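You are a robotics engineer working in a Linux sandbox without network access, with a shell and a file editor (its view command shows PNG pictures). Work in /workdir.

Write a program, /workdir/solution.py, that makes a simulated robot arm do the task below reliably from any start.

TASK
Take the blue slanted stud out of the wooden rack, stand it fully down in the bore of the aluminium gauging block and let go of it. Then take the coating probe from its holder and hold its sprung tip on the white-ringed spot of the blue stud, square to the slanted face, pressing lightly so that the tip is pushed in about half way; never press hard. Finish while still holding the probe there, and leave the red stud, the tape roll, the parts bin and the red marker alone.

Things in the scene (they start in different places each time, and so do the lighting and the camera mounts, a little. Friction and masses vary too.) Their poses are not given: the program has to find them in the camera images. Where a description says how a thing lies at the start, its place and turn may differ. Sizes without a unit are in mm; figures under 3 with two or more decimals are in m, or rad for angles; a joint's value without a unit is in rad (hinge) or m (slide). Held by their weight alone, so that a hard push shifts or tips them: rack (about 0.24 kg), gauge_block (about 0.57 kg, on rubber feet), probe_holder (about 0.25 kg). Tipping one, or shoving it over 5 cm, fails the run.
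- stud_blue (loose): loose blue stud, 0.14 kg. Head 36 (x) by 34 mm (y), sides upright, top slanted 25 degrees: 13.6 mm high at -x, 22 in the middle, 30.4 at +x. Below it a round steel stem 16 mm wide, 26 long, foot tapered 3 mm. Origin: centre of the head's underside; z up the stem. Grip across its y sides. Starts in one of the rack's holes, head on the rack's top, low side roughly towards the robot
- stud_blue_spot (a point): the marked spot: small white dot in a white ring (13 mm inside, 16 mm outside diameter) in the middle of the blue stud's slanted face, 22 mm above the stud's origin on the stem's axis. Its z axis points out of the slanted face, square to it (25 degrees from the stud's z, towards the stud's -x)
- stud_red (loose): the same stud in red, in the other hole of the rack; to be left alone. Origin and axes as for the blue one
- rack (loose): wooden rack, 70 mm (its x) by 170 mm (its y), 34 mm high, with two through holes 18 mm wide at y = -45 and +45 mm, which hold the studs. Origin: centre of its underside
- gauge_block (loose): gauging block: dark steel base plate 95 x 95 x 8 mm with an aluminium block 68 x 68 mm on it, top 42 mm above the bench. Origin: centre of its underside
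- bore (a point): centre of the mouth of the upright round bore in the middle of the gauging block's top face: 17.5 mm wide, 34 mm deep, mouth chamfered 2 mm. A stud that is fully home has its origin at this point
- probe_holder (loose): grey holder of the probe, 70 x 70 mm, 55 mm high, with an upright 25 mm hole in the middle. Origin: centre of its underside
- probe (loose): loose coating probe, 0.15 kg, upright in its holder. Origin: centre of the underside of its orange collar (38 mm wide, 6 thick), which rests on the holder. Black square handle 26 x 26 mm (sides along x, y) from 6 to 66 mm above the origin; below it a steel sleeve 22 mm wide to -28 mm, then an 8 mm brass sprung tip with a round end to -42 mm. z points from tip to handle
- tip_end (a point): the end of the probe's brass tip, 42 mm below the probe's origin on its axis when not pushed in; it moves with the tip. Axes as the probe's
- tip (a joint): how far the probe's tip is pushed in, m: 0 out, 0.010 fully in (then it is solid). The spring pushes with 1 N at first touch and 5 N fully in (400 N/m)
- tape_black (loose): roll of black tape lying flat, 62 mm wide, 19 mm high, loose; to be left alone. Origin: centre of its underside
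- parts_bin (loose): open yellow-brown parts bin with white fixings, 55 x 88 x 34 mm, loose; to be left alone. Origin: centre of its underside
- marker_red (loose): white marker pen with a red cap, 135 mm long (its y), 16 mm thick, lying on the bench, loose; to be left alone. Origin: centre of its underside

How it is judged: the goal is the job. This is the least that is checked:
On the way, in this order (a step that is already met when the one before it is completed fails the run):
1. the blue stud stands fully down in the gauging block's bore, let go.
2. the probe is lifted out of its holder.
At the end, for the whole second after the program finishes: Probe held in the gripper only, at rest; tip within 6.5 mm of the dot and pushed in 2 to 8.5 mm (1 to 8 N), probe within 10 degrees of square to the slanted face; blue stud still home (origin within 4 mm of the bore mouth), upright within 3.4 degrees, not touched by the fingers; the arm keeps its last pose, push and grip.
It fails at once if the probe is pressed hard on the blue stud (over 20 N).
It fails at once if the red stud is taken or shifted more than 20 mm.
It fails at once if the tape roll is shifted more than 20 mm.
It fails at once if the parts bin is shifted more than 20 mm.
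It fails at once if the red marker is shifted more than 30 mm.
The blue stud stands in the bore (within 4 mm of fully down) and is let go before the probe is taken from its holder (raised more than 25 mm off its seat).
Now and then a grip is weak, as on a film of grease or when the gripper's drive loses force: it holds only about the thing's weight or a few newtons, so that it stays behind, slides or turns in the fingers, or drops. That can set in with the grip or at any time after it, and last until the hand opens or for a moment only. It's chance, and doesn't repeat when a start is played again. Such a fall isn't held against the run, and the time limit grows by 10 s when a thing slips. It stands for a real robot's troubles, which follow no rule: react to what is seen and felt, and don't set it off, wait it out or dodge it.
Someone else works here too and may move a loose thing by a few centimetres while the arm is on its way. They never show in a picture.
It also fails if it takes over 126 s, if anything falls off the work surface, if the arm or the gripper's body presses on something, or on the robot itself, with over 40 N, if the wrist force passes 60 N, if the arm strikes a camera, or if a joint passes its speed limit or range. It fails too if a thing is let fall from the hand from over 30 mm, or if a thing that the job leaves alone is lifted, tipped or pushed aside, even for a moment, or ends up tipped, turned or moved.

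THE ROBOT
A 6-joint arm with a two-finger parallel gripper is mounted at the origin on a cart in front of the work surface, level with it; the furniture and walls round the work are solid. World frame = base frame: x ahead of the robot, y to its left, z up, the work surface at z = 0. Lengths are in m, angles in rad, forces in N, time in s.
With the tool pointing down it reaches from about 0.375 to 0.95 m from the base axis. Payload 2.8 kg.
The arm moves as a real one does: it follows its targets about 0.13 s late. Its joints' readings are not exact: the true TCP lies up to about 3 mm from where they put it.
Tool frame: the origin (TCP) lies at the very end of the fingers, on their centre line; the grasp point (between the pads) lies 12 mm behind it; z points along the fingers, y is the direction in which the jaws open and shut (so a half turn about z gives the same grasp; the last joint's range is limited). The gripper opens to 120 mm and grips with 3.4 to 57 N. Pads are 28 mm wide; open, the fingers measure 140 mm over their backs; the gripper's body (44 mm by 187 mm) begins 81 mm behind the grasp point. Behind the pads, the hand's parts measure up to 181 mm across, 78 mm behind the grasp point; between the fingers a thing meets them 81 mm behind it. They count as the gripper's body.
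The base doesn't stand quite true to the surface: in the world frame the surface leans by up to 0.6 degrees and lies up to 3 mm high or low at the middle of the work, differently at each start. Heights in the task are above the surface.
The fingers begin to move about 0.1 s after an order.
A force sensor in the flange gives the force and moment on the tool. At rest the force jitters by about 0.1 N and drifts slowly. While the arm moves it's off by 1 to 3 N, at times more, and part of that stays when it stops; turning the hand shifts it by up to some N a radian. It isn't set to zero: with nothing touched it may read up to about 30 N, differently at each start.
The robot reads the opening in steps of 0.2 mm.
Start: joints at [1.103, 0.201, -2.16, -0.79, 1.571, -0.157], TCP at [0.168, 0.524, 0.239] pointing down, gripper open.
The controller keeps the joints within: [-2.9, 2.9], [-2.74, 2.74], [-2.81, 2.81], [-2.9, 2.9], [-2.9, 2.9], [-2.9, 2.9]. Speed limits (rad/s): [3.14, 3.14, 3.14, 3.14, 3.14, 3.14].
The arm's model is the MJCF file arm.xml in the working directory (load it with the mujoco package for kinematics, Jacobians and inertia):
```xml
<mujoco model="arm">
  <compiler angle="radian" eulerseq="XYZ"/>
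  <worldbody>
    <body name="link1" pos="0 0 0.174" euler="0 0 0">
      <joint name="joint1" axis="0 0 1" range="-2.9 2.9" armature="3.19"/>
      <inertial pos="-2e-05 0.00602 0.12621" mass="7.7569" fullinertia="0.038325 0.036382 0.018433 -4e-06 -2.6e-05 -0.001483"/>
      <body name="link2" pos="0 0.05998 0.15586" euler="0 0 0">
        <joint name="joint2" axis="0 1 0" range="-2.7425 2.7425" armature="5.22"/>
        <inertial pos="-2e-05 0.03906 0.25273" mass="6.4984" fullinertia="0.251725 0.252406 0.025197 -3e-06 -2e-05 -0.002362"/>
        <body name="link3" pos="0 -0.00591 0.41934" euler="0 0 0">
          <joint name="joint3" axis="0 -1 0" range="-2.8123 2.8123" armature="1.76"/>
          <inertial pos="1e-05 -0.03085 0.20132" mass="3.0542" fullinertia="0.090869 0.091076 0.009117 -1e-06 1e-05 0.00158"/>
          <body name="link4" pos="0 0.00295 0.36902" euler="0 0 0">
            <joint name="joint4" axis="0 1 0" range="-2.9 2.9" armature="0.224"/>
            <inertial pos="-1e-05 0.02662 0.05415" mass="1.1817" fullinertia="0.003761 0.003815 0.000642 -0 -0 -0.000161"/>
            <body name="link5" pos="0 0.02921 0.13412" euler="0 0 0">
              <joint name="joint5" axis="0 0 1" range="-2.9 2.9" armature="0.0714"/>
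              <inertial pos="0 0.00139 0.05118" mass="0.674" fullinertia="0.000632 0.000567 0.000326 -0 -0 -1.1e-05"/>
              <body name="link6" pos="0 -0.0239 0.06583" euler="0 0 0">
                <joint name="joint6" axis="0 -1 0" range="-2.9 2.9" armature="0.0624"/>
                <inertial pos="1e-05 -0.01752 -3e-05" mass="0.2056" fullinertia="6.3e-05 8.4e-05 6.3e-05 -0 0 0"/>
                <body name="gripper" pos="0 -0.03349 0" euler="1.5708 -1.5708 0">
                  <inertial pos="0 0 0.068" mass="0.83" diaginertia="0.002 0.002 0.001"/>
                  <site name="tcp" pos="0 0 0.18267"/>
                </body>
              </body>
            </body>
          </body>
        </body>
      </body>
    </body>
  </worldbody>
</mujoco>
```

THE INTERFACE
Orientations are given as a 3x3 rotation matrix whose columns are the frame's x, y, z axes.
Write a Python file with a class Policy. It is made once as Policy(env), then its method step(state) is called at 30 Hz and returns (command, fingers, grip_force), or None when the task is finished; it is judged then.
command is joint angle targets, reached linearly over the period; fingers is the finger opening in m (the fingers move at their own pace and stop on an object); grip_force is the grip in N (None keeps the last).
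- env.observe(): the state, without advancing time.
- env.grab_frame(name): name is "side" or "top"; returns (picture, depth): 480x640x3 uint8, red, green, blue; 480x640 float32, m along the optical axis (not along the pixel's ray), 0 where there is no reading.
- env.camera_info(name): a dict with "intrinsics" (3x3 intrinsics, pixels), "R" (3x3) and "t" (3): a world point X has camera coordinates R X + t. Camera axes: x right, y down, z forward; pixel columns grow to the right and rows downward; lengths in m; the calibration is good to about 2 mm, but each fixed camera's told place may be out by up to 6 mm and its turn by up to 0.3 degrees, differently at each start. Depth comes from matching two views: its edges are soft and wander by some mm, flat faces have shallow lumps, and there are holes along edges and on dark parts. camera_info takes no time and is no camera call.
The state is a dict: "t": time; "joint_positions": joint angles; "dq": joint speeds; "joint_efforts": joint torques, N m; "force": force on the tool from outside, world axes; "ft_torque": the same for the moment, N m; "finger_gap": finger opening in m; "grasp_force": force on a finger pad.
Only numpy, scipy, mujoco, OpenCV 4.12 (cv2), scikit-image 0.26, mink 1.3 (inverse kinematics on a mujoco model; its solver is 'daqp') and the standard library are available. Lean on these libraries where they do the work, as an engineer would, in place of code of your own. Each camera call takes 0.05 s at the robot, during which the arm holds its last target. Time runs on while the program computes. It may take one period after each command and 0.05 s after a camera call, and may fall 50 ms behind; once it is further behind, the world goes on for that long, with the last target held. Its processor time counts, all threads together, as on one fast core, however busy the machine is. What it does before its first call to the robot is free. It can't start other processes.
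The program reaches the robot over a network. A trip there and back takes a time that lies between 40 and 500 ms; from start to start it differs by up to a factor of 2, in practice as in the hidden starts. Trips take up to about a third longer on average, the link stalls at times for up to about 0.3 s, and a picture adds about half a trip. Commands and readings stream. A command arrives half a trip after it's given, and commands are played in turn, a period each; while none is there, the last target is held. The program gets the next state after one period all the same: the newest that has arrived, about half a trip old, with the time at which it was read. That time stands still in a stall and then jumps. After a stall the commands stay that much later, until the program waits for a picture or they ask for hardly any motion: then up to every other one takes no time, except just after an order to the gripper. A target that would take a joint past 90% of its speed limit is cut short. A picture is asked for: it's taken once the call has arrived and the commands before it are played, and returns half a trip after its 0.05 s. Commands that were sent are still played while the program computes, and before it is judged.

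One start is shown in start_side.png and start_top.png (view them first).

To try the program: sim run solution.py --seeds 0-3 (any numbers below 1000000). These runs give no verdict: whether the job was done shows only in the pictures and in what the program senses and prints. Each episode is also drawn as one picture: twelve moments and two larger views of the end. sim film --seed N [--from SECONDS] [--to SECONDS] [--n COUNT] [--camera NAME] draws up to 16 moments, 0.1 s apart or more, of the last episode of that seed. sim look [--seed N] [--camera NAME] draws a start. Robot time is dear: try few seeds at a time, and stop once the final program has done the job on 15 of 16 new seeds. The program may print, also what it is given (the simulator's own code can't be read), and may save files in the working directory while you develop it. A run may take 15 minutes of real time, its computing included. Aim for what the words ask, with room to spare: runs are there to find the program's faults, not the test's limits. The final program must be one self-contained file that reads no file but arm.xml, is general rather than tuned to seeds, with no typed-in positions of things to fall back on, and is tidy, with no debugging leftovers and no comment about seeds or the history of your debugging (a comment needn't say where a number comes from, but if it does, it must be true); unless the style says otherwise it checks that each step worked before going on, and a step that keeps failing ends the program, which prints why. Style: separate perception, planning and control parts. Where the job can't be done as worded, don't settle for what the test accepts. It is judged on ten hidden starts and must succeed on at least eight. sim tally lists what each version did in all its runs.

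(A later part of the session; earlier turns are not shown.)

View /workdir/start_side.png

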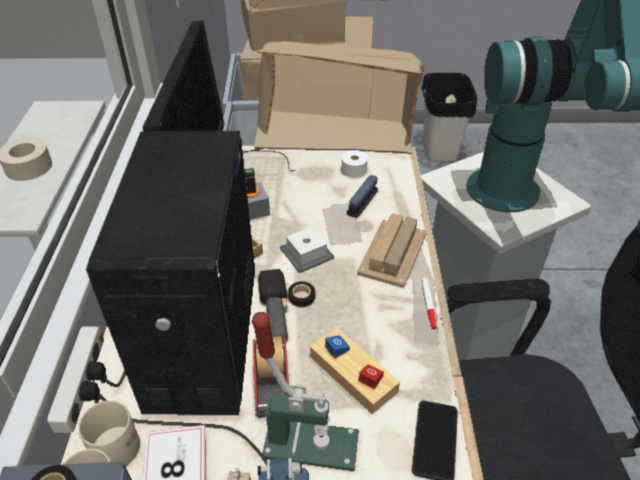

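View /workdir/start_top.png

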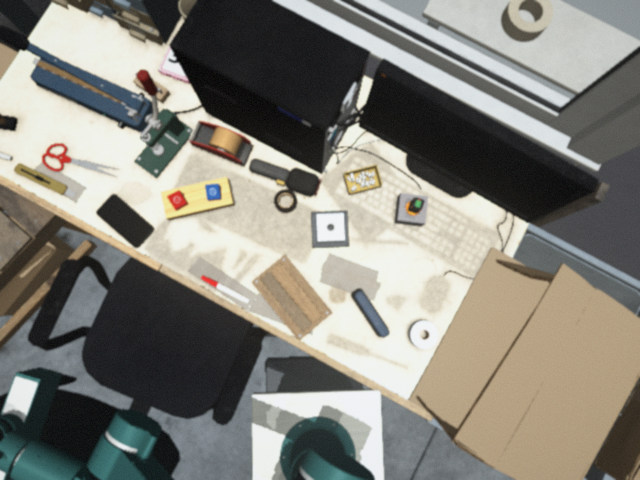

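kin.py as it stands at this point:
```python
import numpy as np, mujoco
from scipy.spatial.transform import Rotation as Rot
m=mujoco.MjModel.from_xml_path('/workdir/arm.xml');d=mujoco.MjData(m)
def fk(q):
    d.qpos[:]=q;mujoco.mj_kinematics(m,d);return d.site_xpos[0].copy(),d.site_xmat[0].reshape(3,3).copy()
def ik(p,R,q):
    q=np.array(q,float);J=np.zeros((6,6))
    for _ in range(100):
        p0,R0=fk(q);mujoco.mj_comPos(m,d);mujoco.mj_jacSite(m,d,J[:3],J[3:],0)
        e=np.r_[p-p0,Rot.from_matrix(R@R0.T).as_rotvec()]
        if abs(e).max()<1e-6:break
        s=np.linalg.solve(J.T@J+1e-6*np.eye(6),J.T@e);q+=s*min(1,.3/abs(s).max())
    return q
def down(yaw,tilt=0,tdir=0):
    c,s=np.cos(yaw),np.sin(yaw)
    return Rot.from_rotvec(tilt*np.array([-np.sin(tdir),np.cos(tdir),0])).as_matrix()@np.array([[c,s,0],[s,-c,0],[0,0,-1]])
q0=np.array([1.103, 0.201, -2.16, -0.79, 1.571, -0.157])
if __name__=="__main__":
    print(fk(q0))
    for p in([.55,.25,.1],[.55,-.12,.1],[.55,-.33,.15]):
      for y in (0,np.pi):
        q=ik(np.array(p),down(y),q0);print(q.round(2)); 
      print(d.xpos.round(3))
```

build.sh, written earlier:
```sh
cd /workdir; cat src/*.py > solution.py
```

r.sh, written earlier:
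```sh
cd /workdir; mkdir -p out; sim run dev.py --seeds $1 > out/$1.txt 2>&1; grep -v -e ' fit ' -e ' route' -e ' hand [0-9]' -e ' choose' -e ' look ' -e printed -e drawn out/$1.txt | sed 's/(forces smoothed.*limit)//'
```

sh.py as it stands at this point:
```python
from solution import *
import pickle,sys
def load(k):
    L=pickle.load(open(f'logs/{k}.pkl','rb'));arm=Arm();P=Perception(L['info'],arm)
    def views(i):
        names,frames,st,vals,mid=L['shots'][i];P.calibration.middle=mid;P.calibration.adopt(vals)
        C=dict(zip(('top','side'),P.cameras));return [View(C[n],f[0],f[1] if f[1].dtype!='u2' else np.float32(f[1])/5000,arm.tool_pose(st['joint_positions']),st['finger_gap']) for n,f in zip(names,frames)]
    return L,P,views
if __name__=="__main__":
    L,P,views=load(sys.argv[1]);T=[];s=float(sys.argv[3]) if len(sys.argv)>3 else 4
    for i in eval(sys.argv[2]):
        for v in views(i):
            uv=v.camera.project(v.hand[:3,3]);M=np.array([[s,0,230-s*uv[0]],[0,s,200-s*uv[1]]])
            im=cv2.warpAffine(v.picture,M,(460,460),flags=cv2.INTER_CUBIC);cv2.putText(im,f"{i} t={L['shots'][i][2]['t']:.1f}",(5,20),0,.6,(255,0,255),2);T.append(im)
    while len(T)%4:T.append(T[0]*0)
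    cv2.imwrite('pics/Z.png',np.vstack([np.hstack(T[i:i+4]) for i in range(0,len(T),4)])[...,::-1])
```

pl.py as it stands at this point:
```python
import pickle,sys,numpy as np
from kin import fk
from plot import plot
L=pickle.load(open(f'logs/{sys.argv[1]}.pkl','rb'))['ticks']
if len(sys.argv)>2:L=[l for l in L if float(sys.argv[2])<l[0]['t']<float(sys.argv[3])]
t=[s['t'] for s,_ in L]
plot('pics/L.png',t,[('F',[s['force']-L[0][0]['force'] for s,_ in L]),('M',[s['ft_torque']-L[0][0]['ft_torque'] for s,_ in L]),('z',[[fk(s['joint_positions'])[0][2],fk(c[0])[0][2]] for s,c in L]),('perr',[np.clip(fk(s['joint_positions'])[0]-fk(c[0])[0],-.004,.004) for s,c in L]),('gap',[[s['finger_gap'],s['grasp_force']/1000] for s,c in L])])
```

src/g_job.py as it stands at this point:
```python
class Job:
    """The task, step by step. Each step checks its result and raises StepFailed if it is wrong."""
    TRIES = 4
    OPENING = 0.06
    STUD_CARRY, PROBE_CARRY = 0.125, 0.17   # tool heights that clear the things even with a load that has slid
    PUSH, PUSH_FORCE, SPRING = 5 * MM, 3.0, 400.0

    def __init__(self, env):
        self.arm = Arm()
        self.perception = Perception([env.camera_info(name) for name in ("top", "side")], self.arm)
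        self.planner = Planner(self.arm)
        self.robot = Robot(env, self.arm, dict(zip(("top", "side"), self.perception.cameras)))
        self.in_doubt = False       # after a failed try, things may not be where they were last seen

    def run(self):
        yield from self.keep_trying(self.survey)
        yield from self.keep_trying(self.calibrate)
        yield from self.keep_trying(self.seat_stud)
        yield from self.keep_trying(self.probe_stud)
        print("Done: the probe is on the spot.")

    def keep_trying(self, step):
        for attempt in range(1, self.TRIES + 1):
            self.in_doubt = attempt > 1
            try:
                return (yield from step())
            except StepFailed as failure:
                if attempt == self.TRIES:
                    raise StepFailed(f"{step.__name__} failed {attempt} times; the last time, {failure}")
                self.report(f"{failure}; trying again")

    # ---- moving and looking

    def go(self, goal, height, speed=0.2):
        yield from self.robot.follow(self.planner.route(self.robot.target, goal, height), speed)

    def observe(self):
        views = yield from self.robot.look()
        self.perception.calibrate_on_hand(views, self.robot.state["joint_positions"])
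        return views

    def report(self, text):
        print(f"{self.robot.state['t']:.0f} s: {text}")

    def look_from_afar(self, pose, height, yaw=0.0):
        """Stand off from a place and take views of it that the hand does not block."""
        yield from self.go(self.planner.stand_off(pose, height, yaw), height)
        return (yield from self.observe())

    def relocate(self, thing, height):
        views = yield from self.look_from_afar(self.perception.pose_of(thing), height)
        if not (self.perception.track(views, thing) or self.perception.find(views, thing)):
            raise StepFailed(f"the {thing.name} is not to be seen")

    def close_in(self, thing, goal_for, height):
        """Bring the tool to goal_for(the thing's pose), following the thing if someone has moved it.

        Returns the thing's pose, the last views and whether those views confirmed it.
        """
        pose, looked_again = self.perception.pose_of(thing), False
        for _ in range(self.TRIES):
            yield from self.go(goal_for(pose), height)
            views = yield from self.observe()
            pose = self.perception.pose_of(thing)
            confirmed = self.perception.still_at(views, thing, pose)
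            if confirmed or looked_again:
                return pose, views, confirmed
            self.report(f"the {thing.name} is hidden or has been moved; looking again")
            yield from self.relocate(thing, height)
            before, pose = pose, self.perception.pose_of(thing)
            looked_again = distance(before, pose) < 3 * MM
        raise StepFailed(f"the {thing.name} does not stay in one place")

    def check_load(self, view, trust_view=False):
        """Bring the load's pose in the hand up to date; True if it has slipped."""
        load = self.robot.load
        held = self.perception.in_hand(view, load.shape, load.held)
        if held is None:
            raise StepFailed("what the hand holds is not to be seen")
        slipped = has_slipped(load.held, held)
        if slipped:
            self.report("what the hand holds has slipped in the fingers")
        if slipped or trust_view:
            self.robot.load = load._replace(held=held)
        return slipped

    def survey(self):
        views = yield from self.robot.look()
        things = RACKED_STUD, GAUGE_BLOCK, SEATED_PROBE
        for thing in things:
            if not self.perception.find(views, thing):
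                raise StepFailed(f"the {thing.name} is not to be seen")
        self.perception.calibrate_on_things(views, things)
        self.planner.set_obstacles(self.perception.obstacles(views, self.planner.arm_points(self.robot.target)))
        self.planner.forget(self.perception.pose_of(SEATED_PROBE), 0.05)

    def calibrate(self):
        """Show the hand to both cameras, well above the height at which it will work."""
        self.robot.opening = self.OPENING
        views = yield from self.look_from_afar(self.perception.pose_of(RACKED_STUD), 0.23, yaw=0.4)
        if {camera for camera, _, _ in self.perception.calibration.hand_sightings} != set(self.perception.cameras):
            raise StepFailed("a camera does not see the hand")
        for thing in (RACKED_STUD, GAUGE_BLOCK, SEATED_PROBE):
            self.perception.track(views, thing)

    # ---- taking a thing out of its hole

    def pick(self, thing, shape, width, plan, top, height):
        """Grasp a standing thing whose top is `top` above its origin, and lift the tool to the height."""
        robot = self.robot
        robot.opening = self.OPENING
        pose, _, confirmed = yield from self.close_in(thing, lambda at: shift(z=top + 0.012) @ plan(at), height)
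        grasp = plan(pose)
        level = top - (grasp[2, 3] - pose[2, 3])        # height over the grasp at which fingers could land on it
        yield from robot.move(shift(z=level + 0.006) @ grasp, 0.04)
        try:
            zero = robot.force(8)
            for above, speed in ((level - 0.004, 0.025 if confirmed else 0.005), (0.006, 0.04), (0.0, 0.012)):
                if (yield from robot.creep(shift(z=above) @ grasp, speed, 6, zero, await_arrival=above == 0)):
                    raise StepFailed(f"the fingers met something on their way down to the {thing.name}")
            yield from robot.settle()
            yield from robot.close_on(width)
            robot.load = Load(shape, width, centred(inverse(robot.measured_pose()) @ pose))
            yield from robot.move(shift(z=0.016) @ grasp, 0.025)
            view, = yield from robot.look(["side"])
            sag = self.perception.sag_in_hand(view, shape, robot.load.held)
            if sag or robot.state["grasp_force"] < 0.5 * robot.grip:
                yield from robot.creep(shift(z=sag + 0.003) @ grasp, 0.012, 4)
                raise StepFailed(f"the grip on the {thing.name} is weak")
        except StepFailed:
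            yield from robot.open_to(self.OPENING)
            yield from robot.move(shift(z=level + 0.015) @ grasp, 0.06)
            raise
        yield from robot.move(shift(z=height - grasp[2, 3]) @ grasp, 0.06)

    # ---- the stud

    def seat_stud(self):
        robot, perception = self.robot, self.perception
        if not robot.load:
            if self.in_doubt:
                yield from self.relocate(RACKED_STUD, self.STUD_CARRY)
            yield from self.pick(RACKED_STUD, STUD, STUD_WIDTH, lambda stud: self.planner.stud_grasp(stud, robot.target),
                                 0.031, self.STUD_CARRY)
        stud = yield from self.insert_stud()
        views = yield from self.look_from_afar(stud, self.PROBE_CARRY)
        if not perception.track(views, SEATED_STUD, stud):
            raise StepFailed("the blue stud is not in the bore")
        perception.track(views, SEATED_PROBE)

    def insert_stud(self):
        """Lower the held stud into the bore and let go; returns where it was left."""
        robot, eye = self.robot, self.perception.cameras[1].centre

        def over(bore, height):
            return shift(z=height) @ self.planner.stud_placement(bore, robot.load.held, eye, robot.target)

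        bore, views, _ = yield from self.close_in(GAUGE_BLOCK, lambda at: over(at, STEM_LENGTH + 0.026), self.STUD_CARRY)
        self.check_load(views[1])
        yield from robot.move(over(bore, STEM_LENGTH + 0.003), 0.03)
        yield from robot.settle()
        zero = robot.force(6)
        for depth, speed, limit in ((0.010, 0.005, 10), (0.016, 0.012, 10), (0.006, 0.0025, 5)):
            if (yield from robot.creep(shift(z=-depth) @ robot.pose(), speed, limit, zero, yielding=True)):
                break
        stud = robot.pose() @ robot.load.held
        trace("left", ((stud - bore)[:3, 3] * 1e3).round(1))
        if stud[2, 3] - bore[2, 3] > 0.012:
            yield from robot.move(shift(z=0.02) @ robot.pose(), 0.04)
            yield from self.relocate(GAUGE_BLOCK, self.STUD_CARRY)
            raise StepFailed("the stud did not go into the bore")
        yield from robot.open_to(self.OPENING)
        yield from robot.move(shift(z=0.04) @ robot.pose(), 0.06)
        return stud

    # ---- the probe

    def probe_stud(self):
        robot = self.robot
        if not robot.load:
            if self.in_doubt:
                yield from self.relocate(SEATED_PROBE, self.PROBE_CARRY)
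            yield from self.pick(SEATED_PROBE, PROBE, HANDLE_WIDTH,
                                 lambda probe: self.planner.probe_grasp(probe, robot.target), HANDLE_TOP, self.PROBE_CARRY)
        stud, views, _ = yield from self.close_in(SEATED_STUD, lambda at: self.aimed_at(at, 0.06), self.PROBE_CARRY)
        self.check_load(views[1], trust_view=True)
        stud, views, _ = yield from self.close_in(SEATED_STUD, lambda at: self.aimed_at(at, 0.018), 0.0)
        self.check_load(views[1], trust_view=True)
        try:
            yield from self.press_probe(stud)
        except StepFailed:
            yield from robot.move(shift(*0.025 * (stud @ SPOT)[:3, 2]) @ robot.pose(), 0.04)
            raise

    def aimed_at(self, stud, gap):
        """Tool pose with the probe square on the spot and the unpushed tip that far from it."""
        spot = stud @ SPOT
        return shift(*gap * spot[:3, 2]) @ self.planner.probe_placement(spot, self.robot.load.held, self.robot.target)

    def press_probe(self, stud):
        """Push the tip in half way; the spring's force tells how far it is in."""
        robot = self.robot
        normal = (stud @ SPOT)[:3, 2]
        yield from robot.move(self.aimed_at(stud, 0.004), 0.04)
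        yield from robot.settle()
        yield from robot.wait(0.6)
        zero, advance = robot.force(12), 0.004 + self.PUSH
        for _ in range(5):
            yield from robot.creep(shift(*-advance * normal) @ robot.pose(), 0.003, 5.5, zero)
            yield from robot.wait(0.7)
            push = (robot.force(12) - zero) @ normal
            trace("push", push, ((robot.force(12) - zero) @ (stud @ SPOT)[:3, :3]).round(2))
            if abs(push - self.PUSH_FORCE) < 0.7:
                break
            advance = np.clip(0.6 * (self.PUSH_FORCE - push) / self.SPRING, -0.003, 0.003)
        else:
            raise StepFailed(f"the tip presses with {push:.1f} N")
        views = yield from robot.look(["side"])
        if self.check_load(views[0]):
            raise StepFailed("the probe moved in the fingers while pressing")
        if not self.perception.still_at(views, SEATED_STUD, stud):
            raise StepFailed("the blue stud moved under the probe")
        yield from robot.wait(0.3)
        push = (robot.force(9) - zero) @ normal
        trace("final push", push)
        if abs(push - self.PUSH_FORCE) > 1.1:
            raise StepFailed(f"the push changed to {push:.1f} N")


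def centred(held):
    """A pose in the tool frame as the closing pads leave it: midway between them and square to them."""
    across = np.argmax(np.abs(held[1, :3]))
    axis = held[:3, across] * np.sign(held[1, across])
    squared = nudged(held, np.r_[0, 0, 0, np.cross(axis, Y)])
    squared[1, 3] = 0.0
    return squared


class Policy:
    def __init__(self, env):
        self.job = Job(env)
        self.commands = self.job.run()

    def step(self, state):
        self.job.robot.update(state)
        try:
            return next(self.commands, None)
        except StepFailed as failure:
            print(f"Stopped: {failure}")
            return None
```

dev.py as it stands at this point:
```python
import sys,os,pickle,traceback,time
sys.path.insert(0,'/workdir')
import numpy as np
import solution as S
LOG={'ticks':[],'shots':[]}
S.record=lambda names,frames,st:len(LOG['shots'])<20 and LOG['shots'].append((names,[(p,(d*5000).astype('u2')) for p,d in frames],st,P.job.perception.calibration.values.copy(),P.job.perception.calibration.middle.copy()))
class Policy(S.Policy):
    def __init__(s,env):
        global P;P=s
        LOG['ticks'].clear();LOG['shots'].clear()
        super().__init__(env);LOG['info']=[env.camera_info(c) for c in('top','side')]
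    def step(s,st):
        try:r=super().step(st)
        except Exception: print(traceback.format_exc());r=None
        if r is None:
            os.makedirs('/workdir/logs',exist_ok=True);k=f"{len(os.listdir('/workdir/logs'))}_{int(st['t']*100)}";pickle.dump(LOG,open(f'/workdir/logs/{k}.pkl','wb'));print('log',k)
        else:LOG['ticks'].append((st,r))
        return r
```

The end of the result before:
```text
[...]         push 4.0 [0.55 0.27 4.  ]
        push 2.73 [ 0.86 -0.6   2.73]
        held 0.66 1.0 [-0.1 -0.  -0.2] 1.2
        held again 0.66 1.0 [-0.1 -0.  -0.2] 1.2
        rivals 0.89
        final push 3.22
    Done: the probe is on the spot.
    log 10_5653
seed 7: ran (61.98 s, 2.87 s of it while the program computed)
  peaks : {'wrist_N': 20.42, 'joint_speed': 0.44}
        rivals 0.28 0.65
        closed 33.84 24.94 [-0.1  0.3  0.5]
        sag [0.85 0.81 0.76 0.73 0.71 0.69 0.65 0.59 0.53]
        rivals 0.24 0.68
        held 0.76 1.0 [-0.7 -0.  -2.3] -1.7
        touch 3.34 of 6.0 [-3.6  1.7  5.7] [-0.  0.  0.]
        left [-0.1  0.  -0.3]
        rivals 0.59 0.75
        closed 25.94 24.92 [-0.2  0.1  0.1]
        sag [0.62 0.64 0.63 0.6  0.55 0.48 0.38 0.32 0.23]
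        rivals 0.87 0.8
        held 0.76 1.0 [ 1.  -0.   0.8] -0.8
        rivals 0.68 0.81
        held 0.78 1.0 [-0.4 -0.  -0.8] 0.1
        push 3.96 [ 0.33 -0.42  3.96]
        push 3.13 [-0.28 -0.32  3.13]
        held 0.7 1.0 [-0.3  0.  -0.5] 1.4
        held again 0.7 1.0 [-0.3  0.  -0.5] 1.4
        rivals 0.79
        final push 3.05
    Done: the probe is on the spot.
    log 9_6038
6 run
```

```bash
cd /workdir; cat > t4.py <<'E'
import pickle,sys,numpy as np,cv2
from kin import fk
T=[]
for k in sys.argv[1:]:
    L=pickle.load(open(f'logs/{k}.pkl','rb'))['ticks'];p,R=fk(L[-1][0]['joint_positions']);n=-R[:,2]
    L=[l for l in L if l[0]['t']>L[-1][0]['t']-10]
    d=np.array([(fk(s['joint_positions'])[0]-p)@n*1e3 for s,_ in L]);F=np.array([s['force']@n for s,_ in L]);m=d<13;F-=np.median(F[(d>7)&m])
    im=np.full((400,600,3),255,'u1')
    for x in range(-2,13):cv2.line(im,(100+38*x,0),(100+38*x,400),(220,220,220) if x%5 else (120,120,120))
    for y in range(-1,6):cv2.line(im,(0,330-60*y),(600,330-60*y),(220,220,220) if y%3 else (120,120,120))
    cv2.polylines(im,[np.c_[100+38*d[m],330-60*F[m]].astype('i4')],False,(200,0,0));cv2.putText(im,k,(400,20),0,.6,(0,0,0));T.append(im)
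while len(T)%3:T.append(T[0]*0)
cv2.imwrite('pics/L.png',np.vstack([np.hstack(T[i:i+3]) for i in range(0,len(T),3)]))
E
python t4.py 8_6689 7_6545 5_5925 6_5556 10_5653 9_6038
cat > t5.py <<'E'
from sh import *
T=[]
for k in sys.argv[1:]:
  L,P,views=load(k);n=0
  for i,s in enumerate(L['shots']):
    if .03<s[2]['finger_gap']<.04:
        v=views(min(i+1,len(L['shots'])-1));vv=views(i);vals=L['shots'][min(i+1,len(L['shots'])-1)][3];P.calibration.adopt(vals);v=vv[-1];v.hand=P.arm.tool_pose(s[2]['joint_positions'])@FLIP
        uv=v.camera.project(v.hand[:3,3]);sc=7;M=np.array([[sc,0,150-sc*uv[0]],[0,sc,150-sc*uv[1]]])
        im=cv2.warpAffine(v.picture,M,(300,330),flags=cv2.INTER_CUBIC);im=(255*(im/255)**.7).astype('u1');cv2.putText(im,f"{k} t={s[2]['t']:.1f}",(5,20),0,.6,(255,0,255),2)
        p=v.hand@FLIP@inverse(STUD_GRASP)
        for so,pp in [(x,p) for x in STUD]+[(v.near_finger[0],v.hand)]:
            u=v.camera.project(apply(pp,so.vertices))*sc+M[:,2];cv2.polylines(im,[cv2.convexHull(u.astype('i4'))],True,(255,0,255),1)
        T.append(im)
while len(T)%6:T.append(T[0]*0)
cv2.imwrite('pics/Z.png',np.vstack([np.hstack(T[i:i+6]) for i in range(0,len(T),6)])[...,::-1])
E
python t5.py 8_6689 7_6545 5_5925 6_5556 10_5653 9_6038
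```

View /workdir/pics/L.png

View /workdir/pics/Z.png

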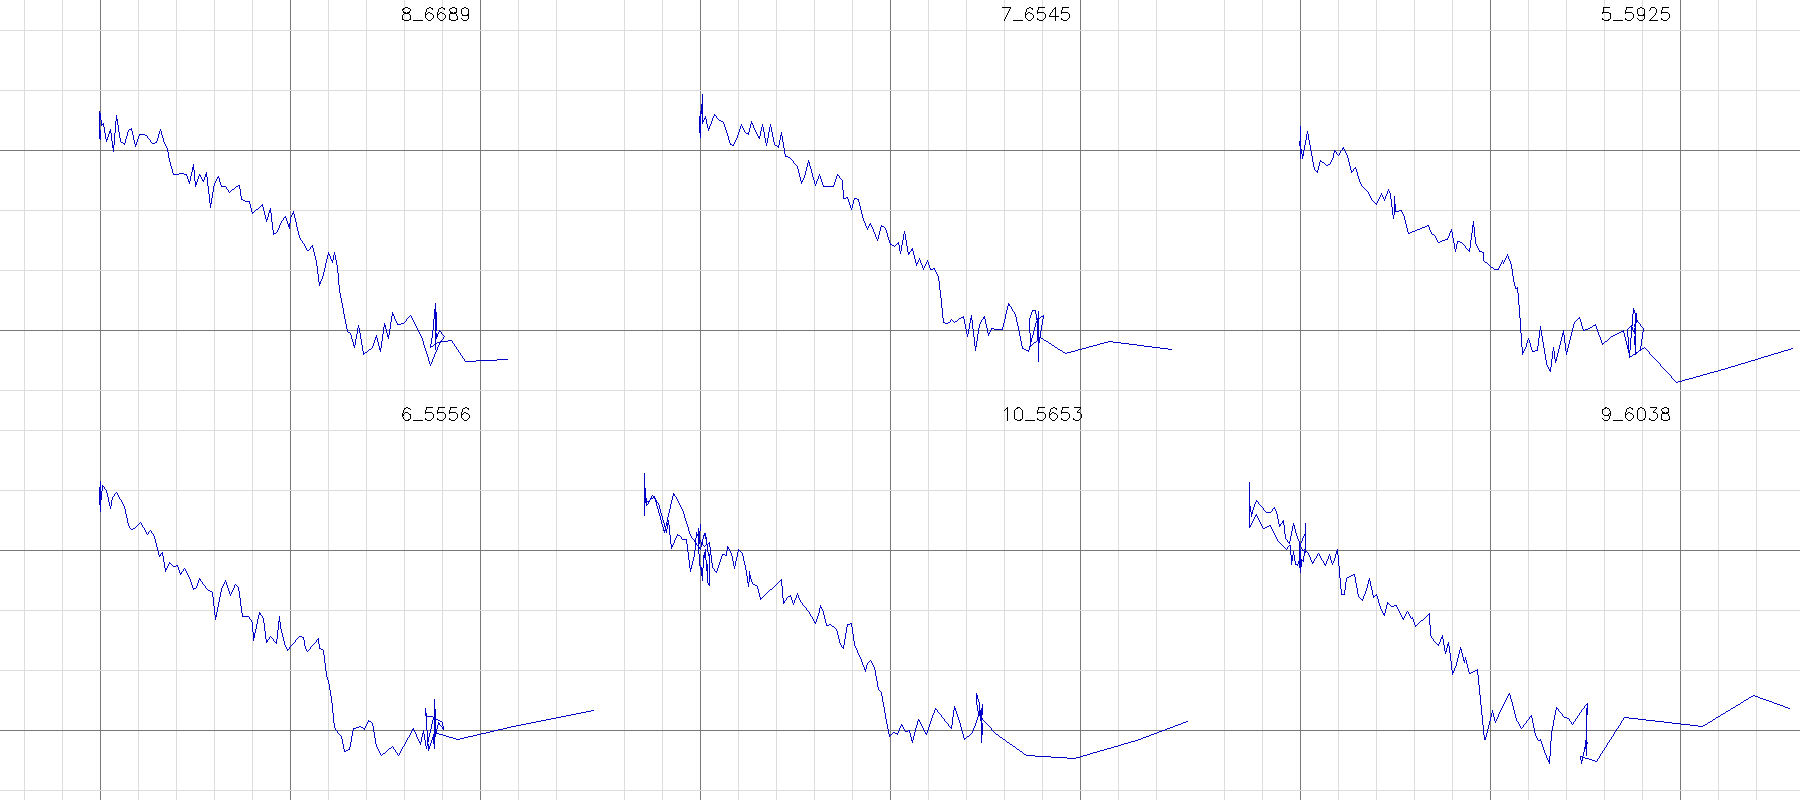

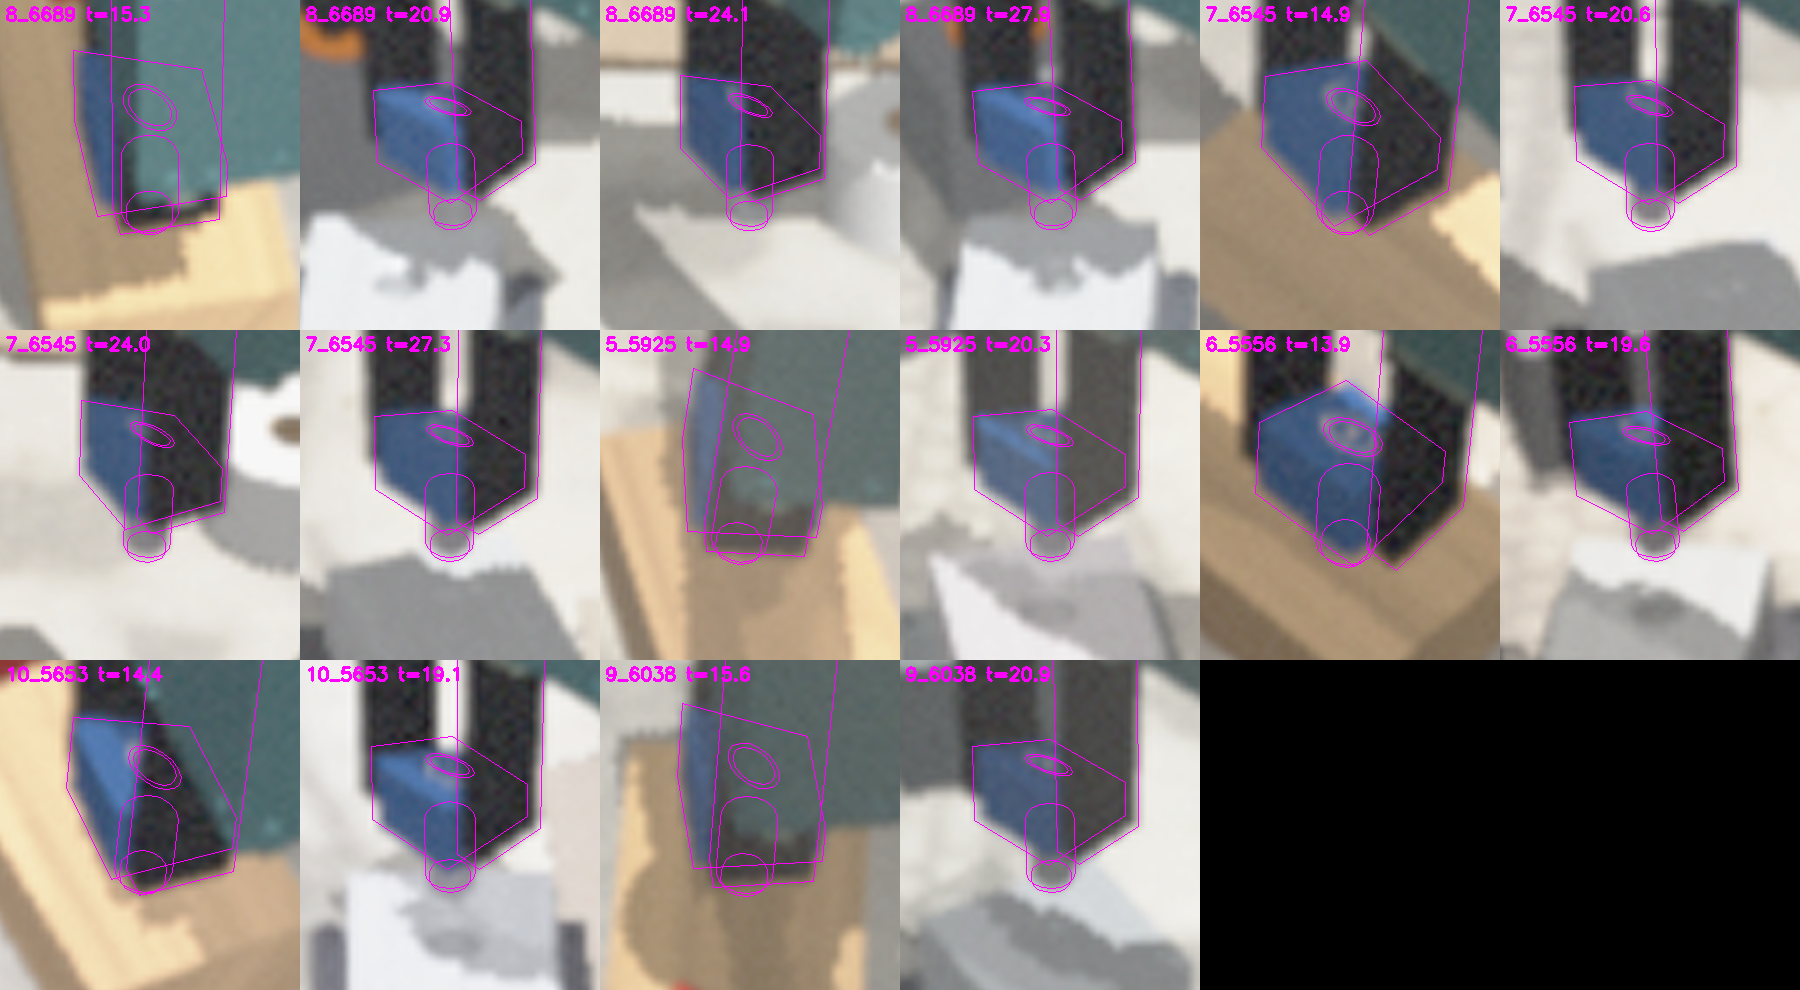

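```bash
cd /workdir; python - <<'E'
s=open('src/g_job.py').read()
s=s.replace("zero, advance = robot.force(12), 0.004 + self.PUSH","zero, advance = robot.force(12), 0.005 + 0.8 * self.PUSH").replace("self.aimed_at(stud, 0.004)","self.aimed_at(stud, 0.005)").replace("< 0.7:","< 0.5:").replace("np.clip(0.6 *","np.clip(0.8 *")
s=s.replace("(0.006, 0.0025, 5)","(0.006, 0.002, 4)")
open('src/g_job.py','w').write(s)
s=open('dev.py').read()
s=s.replace("        if r is None:","""        w=bool(s.job.robot.load) and st['grasp_force']<18
        if w!=getattr(s,'w',False):print('WEAK' if w else 'weak over',st['t'],st['grasp_force'],st['finger_gap'])
        s.w=w
        if r is None:""")
open('dev.py','w').write(s)
E
sed -i "s/-e ' look '/-e ' look ' -e rivals -e 'held again' -e ' sag'/" r.sh; sh build.sh; sh r.sh 8-17
```

```text
seed 8: ran (53.84 s, 3.12 s of it while the program computed)
  peaks : {'wrist_N': 16.43, 'joint_speed': 0.23}; upsets: ['gauge_block was moved 16 mm at 17.4 s']
        closed 33.84 25.0 [-0.4 -0.5 -0.2]
    20 s: the gauging block is hidden or has been moved; looking again
        held 0.61 1.0 [-0.9  0.  -1.8] 0.5
        touch 3.62 of 6.0 [-2.5  0.9  4.8] [-0.  0.  0.]
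        left [-0.   0.  -0.6]
        closed 25.94 25.0 [-0.2  0.1  0.2]
    52 s: no clear way to the next pose; trying again
    52 s: no clear way to the next pose; trying again
    52 s: no clear way to the next pose; trying again
    Stopped: probe_stud failed 4 times; the last time, no clear way to the next pose
    log 11_5209
seed 9: ran (69.42 s, 3.12 s of it while the program computed)
  peaks : {'wrist_N': 18.69, 'joint_speed': 0.42}; upsets: ['gauge_block was moved 22 mm at 18.7 s']
        closed 33.84 25.0 [0.1 0.1 0.3]
    21 s: the gauging block is hidden or has been moved; looking again
        held 0.79 1.0 [-1.6  0.   0.2] -1.4
        touch 3.53 of 6.0 [-2.1  0.4  4.5] [-0.  0.  0.]
        left [-0.   0.  -0.5]
        closed 26.13 24.83 [-0.1  0.5  0.2]
        held 0.77 1.0 [0.3 0.  0.7] -1.0
        held 0.78 1.0 [-0.3 -0.   0.1] 0.4
        push 3.0 [0.63 0.75 3.  ]
        held 0.68 1.0 [-0.   0.  -0.6] 0.8
        final push 2.94
    Done: the probe is on the spot.
    log 14_6778
seed 10: ran (63.39 s, 2.44 s of it while the program computed)
  peaks : {'wrist_N': 15.61, 'joint_speed': 0.51}
        closed 34.03 24.83 [-0.1 -0.3  0.2]
        held 0.72 1.0 [ 0.2  0.  -3.4] -0.2
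        touch 3.95 of 6.0 [-1.7  0.2  4.3] [-0.  0.  0.]
        left [-0.  0. -1.]
        closed 25.94 24.98 [-0.  -0.1 -0. ]
        held 0.84 1.0 [-0.4  0.   0.5] -0.2
        held 0.85 1.0 [ 0.1  0.  -0.1] -0.3
        push 3.29 [0.27 0.05 3.29]
        held 0.72 1.0 [-0.1  0.  -0. ] 0.6
        final push 3.26
    Done: the probe is on the spot.
    log 12_6174
seed 11: ran (60.26 s, 2.77 s of it while the program computed)
  peaks : {'wrist_N': 13.35, 'joint_speed': 0.51}
        closed 33.84 25.0 [-0.   1.4 -0.2]
        held 0.72 1.0 [-2.  -0.   1.9] 0.9
        touch 3.4 of 6.0 [-2.3  0.   4.6] [-0. -0.  0.]
        left [-0.  -0.  -0.4]
        closed 25.94 24.98 [ 0.7 -0.3 -0.1]
        held 0.76 1.0 [1.4 0.  0.9] -0.8
        held 0.74 1.0 [-0.8 -0.  -0.3] 0.0
        push 2.5 [-0.16 -0.52  2.5 ]
        push 3.21 [-0.28  0.41  3.21]
        held 0.7 1.0 [ 0.2  0.  -0.3] 0.5
        final push 3.08
    Done: the probe is on the spot.
    log 13_5870
seed 12: ran (42.64 s, 3.23 s of it while the program computed)
  peaks : {'wrist_N': 3.14, 'joint_speed': 0.48}
    10 s: the blue stud is hidden or has been moved; looking again
        closed 33.84 25.0 [-0.3  0.1  0.3]
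        held 0.8 0.23 [ 1.4  0.  -3.5] -1.6
    30 s: what the hand holds is not to be seen; trying again
        held 0.78 0.21 [ 1.5 -0.  -4.3] -0.8
    34 s: what the hand holds is not to be seen; trying again
        held 0.0 0.0 [ 0.  0. -0.] 0.0
    37 s: what the hand holds is not to be seen; trying again
        held 0.75 0.2 [ 1.3  0.  -3.6] -1.1
    Stopped: seat_stud failed 4 times; the last time, what the hand holds is not to be seen
    log 15_3966
seed 13: ran (63.81 s, 3.08 s of it while the program computed)
  peaks : {'wrist_N': 11.84, 'joint_speed': 0.51}; upsets: ['gauge_block was moved 32 mm at 16.4 s']
        closed 34.03 24.75 [ 0.1 -0.  -0.2]
    19 s: the gauging block is hidden or has been moved; looking again
        held 0.82 1.0 [-1.2  0.  -1.3] -0.1
        touch 4.13 of 6.0 [-2.   0.3  4.1] [-0. -0.  0.]
        left [-0.   0.  -1.1]
        closed 25.94 24.99 [0.3 0.1 0.6]
        held 0.81 1.0 [ 0.1  0.  -0.1] -0.1
        held 0.81 1.0 [ 0.1 -0.  -0.1] -0.1
        push 3.14 [-0.04  0.28  3.14]
        held 0.69 1.0 [-0.2  0.  -0. ] 0.2
        final push 3.21
    Done: the probe is on the spot.
    log 18_6226
seed 14: ran (31.55 s, 3.15 s of it while the program computed)
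  peaks : {'wrist_N': 2.51, 'joint_speed': 0.26}
        closed 33.84 24.94 [-0.1  0.3  0.3]
        held 0.63 0.43 [ 3.5 -0.  -2.3] 2.3
    20 s: what the hand holds is not to be seen; trying again
        held 0.71 0.36 [ 0.2  0.  -2. ] 8.2
    23 s: what the hand holds is not to be seen; trying again
        held 0.79 0.22 [ 1.2  0.  -3.2] 7.0
    27 s: what the hand holds is not to be seen; trying again
        held 0.62 0.37 [ 3.9  0.  -4.1] 4.5
    Stopped: seat_stud failed 4 times; the last time, what the hand holds is not to be seen
    log 16_2909
seed 15: ran (57.93 s, 2.73 s of it while the program computed)
  peaks : {'wrist_N': 12.47, 'joint_speed': 0.51}
        closed 33.84 24.94 [ 0.1 -0.3  0.4]
        held 0.78 1.0 [-1.6  0.  -0.4] 2.3
        touch 5.13 of 6.0 [-1.8  0.1  4.3] [ 0.4 -0.5  0. ]
        left [ 0.6 -0.6 -2.1]
        closed 25.94 24.94 [0.4 0.2 0.1]
        held 0.77 1.0 [0.2 0.  0.9] 0.5
        held 0.8 1.0 [0.3 0.  0.1] -0.5
        push 3.28 [0.28 0.18 3.28]
        held 0.68 1.0 [-0.2  0.   0.3] -0.1
        final push 3.21
    Done: the probe is on the spot.
    log 17_5639
seed 16: ran (72.5 s, 3.32 s of it while the program computed)
  peaks : {'wrist_N': 16.74, 'joint_speed': 0.55}; upsets: ['gauge_block was moved 20 mm at 8.8 s']
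        closed 33.84 24.94 [-0.2  0.3  0.1]
    21 s: the gauging block is hidden or has been moved; looking again
        held 0.75 1.0 [-0.5 -0.   0.3] 6.7
        touch 3.51 of 6.0 [-1.9  2.8  4.3] [-0.4  1.2  0. ]
        left [-0.4  1.2 -0.5]
        closed 25.94 24.99 [-0.3  0.4 -0. ]
        held 0.77 1.0 [ 0.5 -0.  -1.6] -0.4
        held 0.76 1.0 [-0.  0.  0.] 0.5
        push 3.47 [0.46 0.52 3.47]
        held 0.63 1.0 [ 0.  0. -0.] -0.1
        final push 3.57
    Done: the probe is on the spot.
    log 20_7080
seed 17: ran (68.82 s, 3.17 s of it while the program computed)
  peaks : {'wrist_N': 3.12, 'joint_speed': 0.48}
    9 s: the blue stud is hidden or has been moved; looking again
        closed 33.84 24.95 [-0.2  0.2 -0. ]
        held 0.74 1.0 [ 0.1 -0.  -1.2] 3.9
        left [-0.  0. -3.]
        closed 25.94 24.93 [ 0.1  0.1 -0.5]
        held 0.7 1.0 [ 0.6 -0.   0.5] -0.6
        held 0.73 1.0 [-0.5 -0.  -0.2] -1.1
        push 3.11 [ 0.22 -0.89  3.11]
        held 0.58 1.0 [-0.1  0.  -0. ] 1.1
        final push 3.2
    Done: the probe is on the spot.
    log 19_6722
10 run
```

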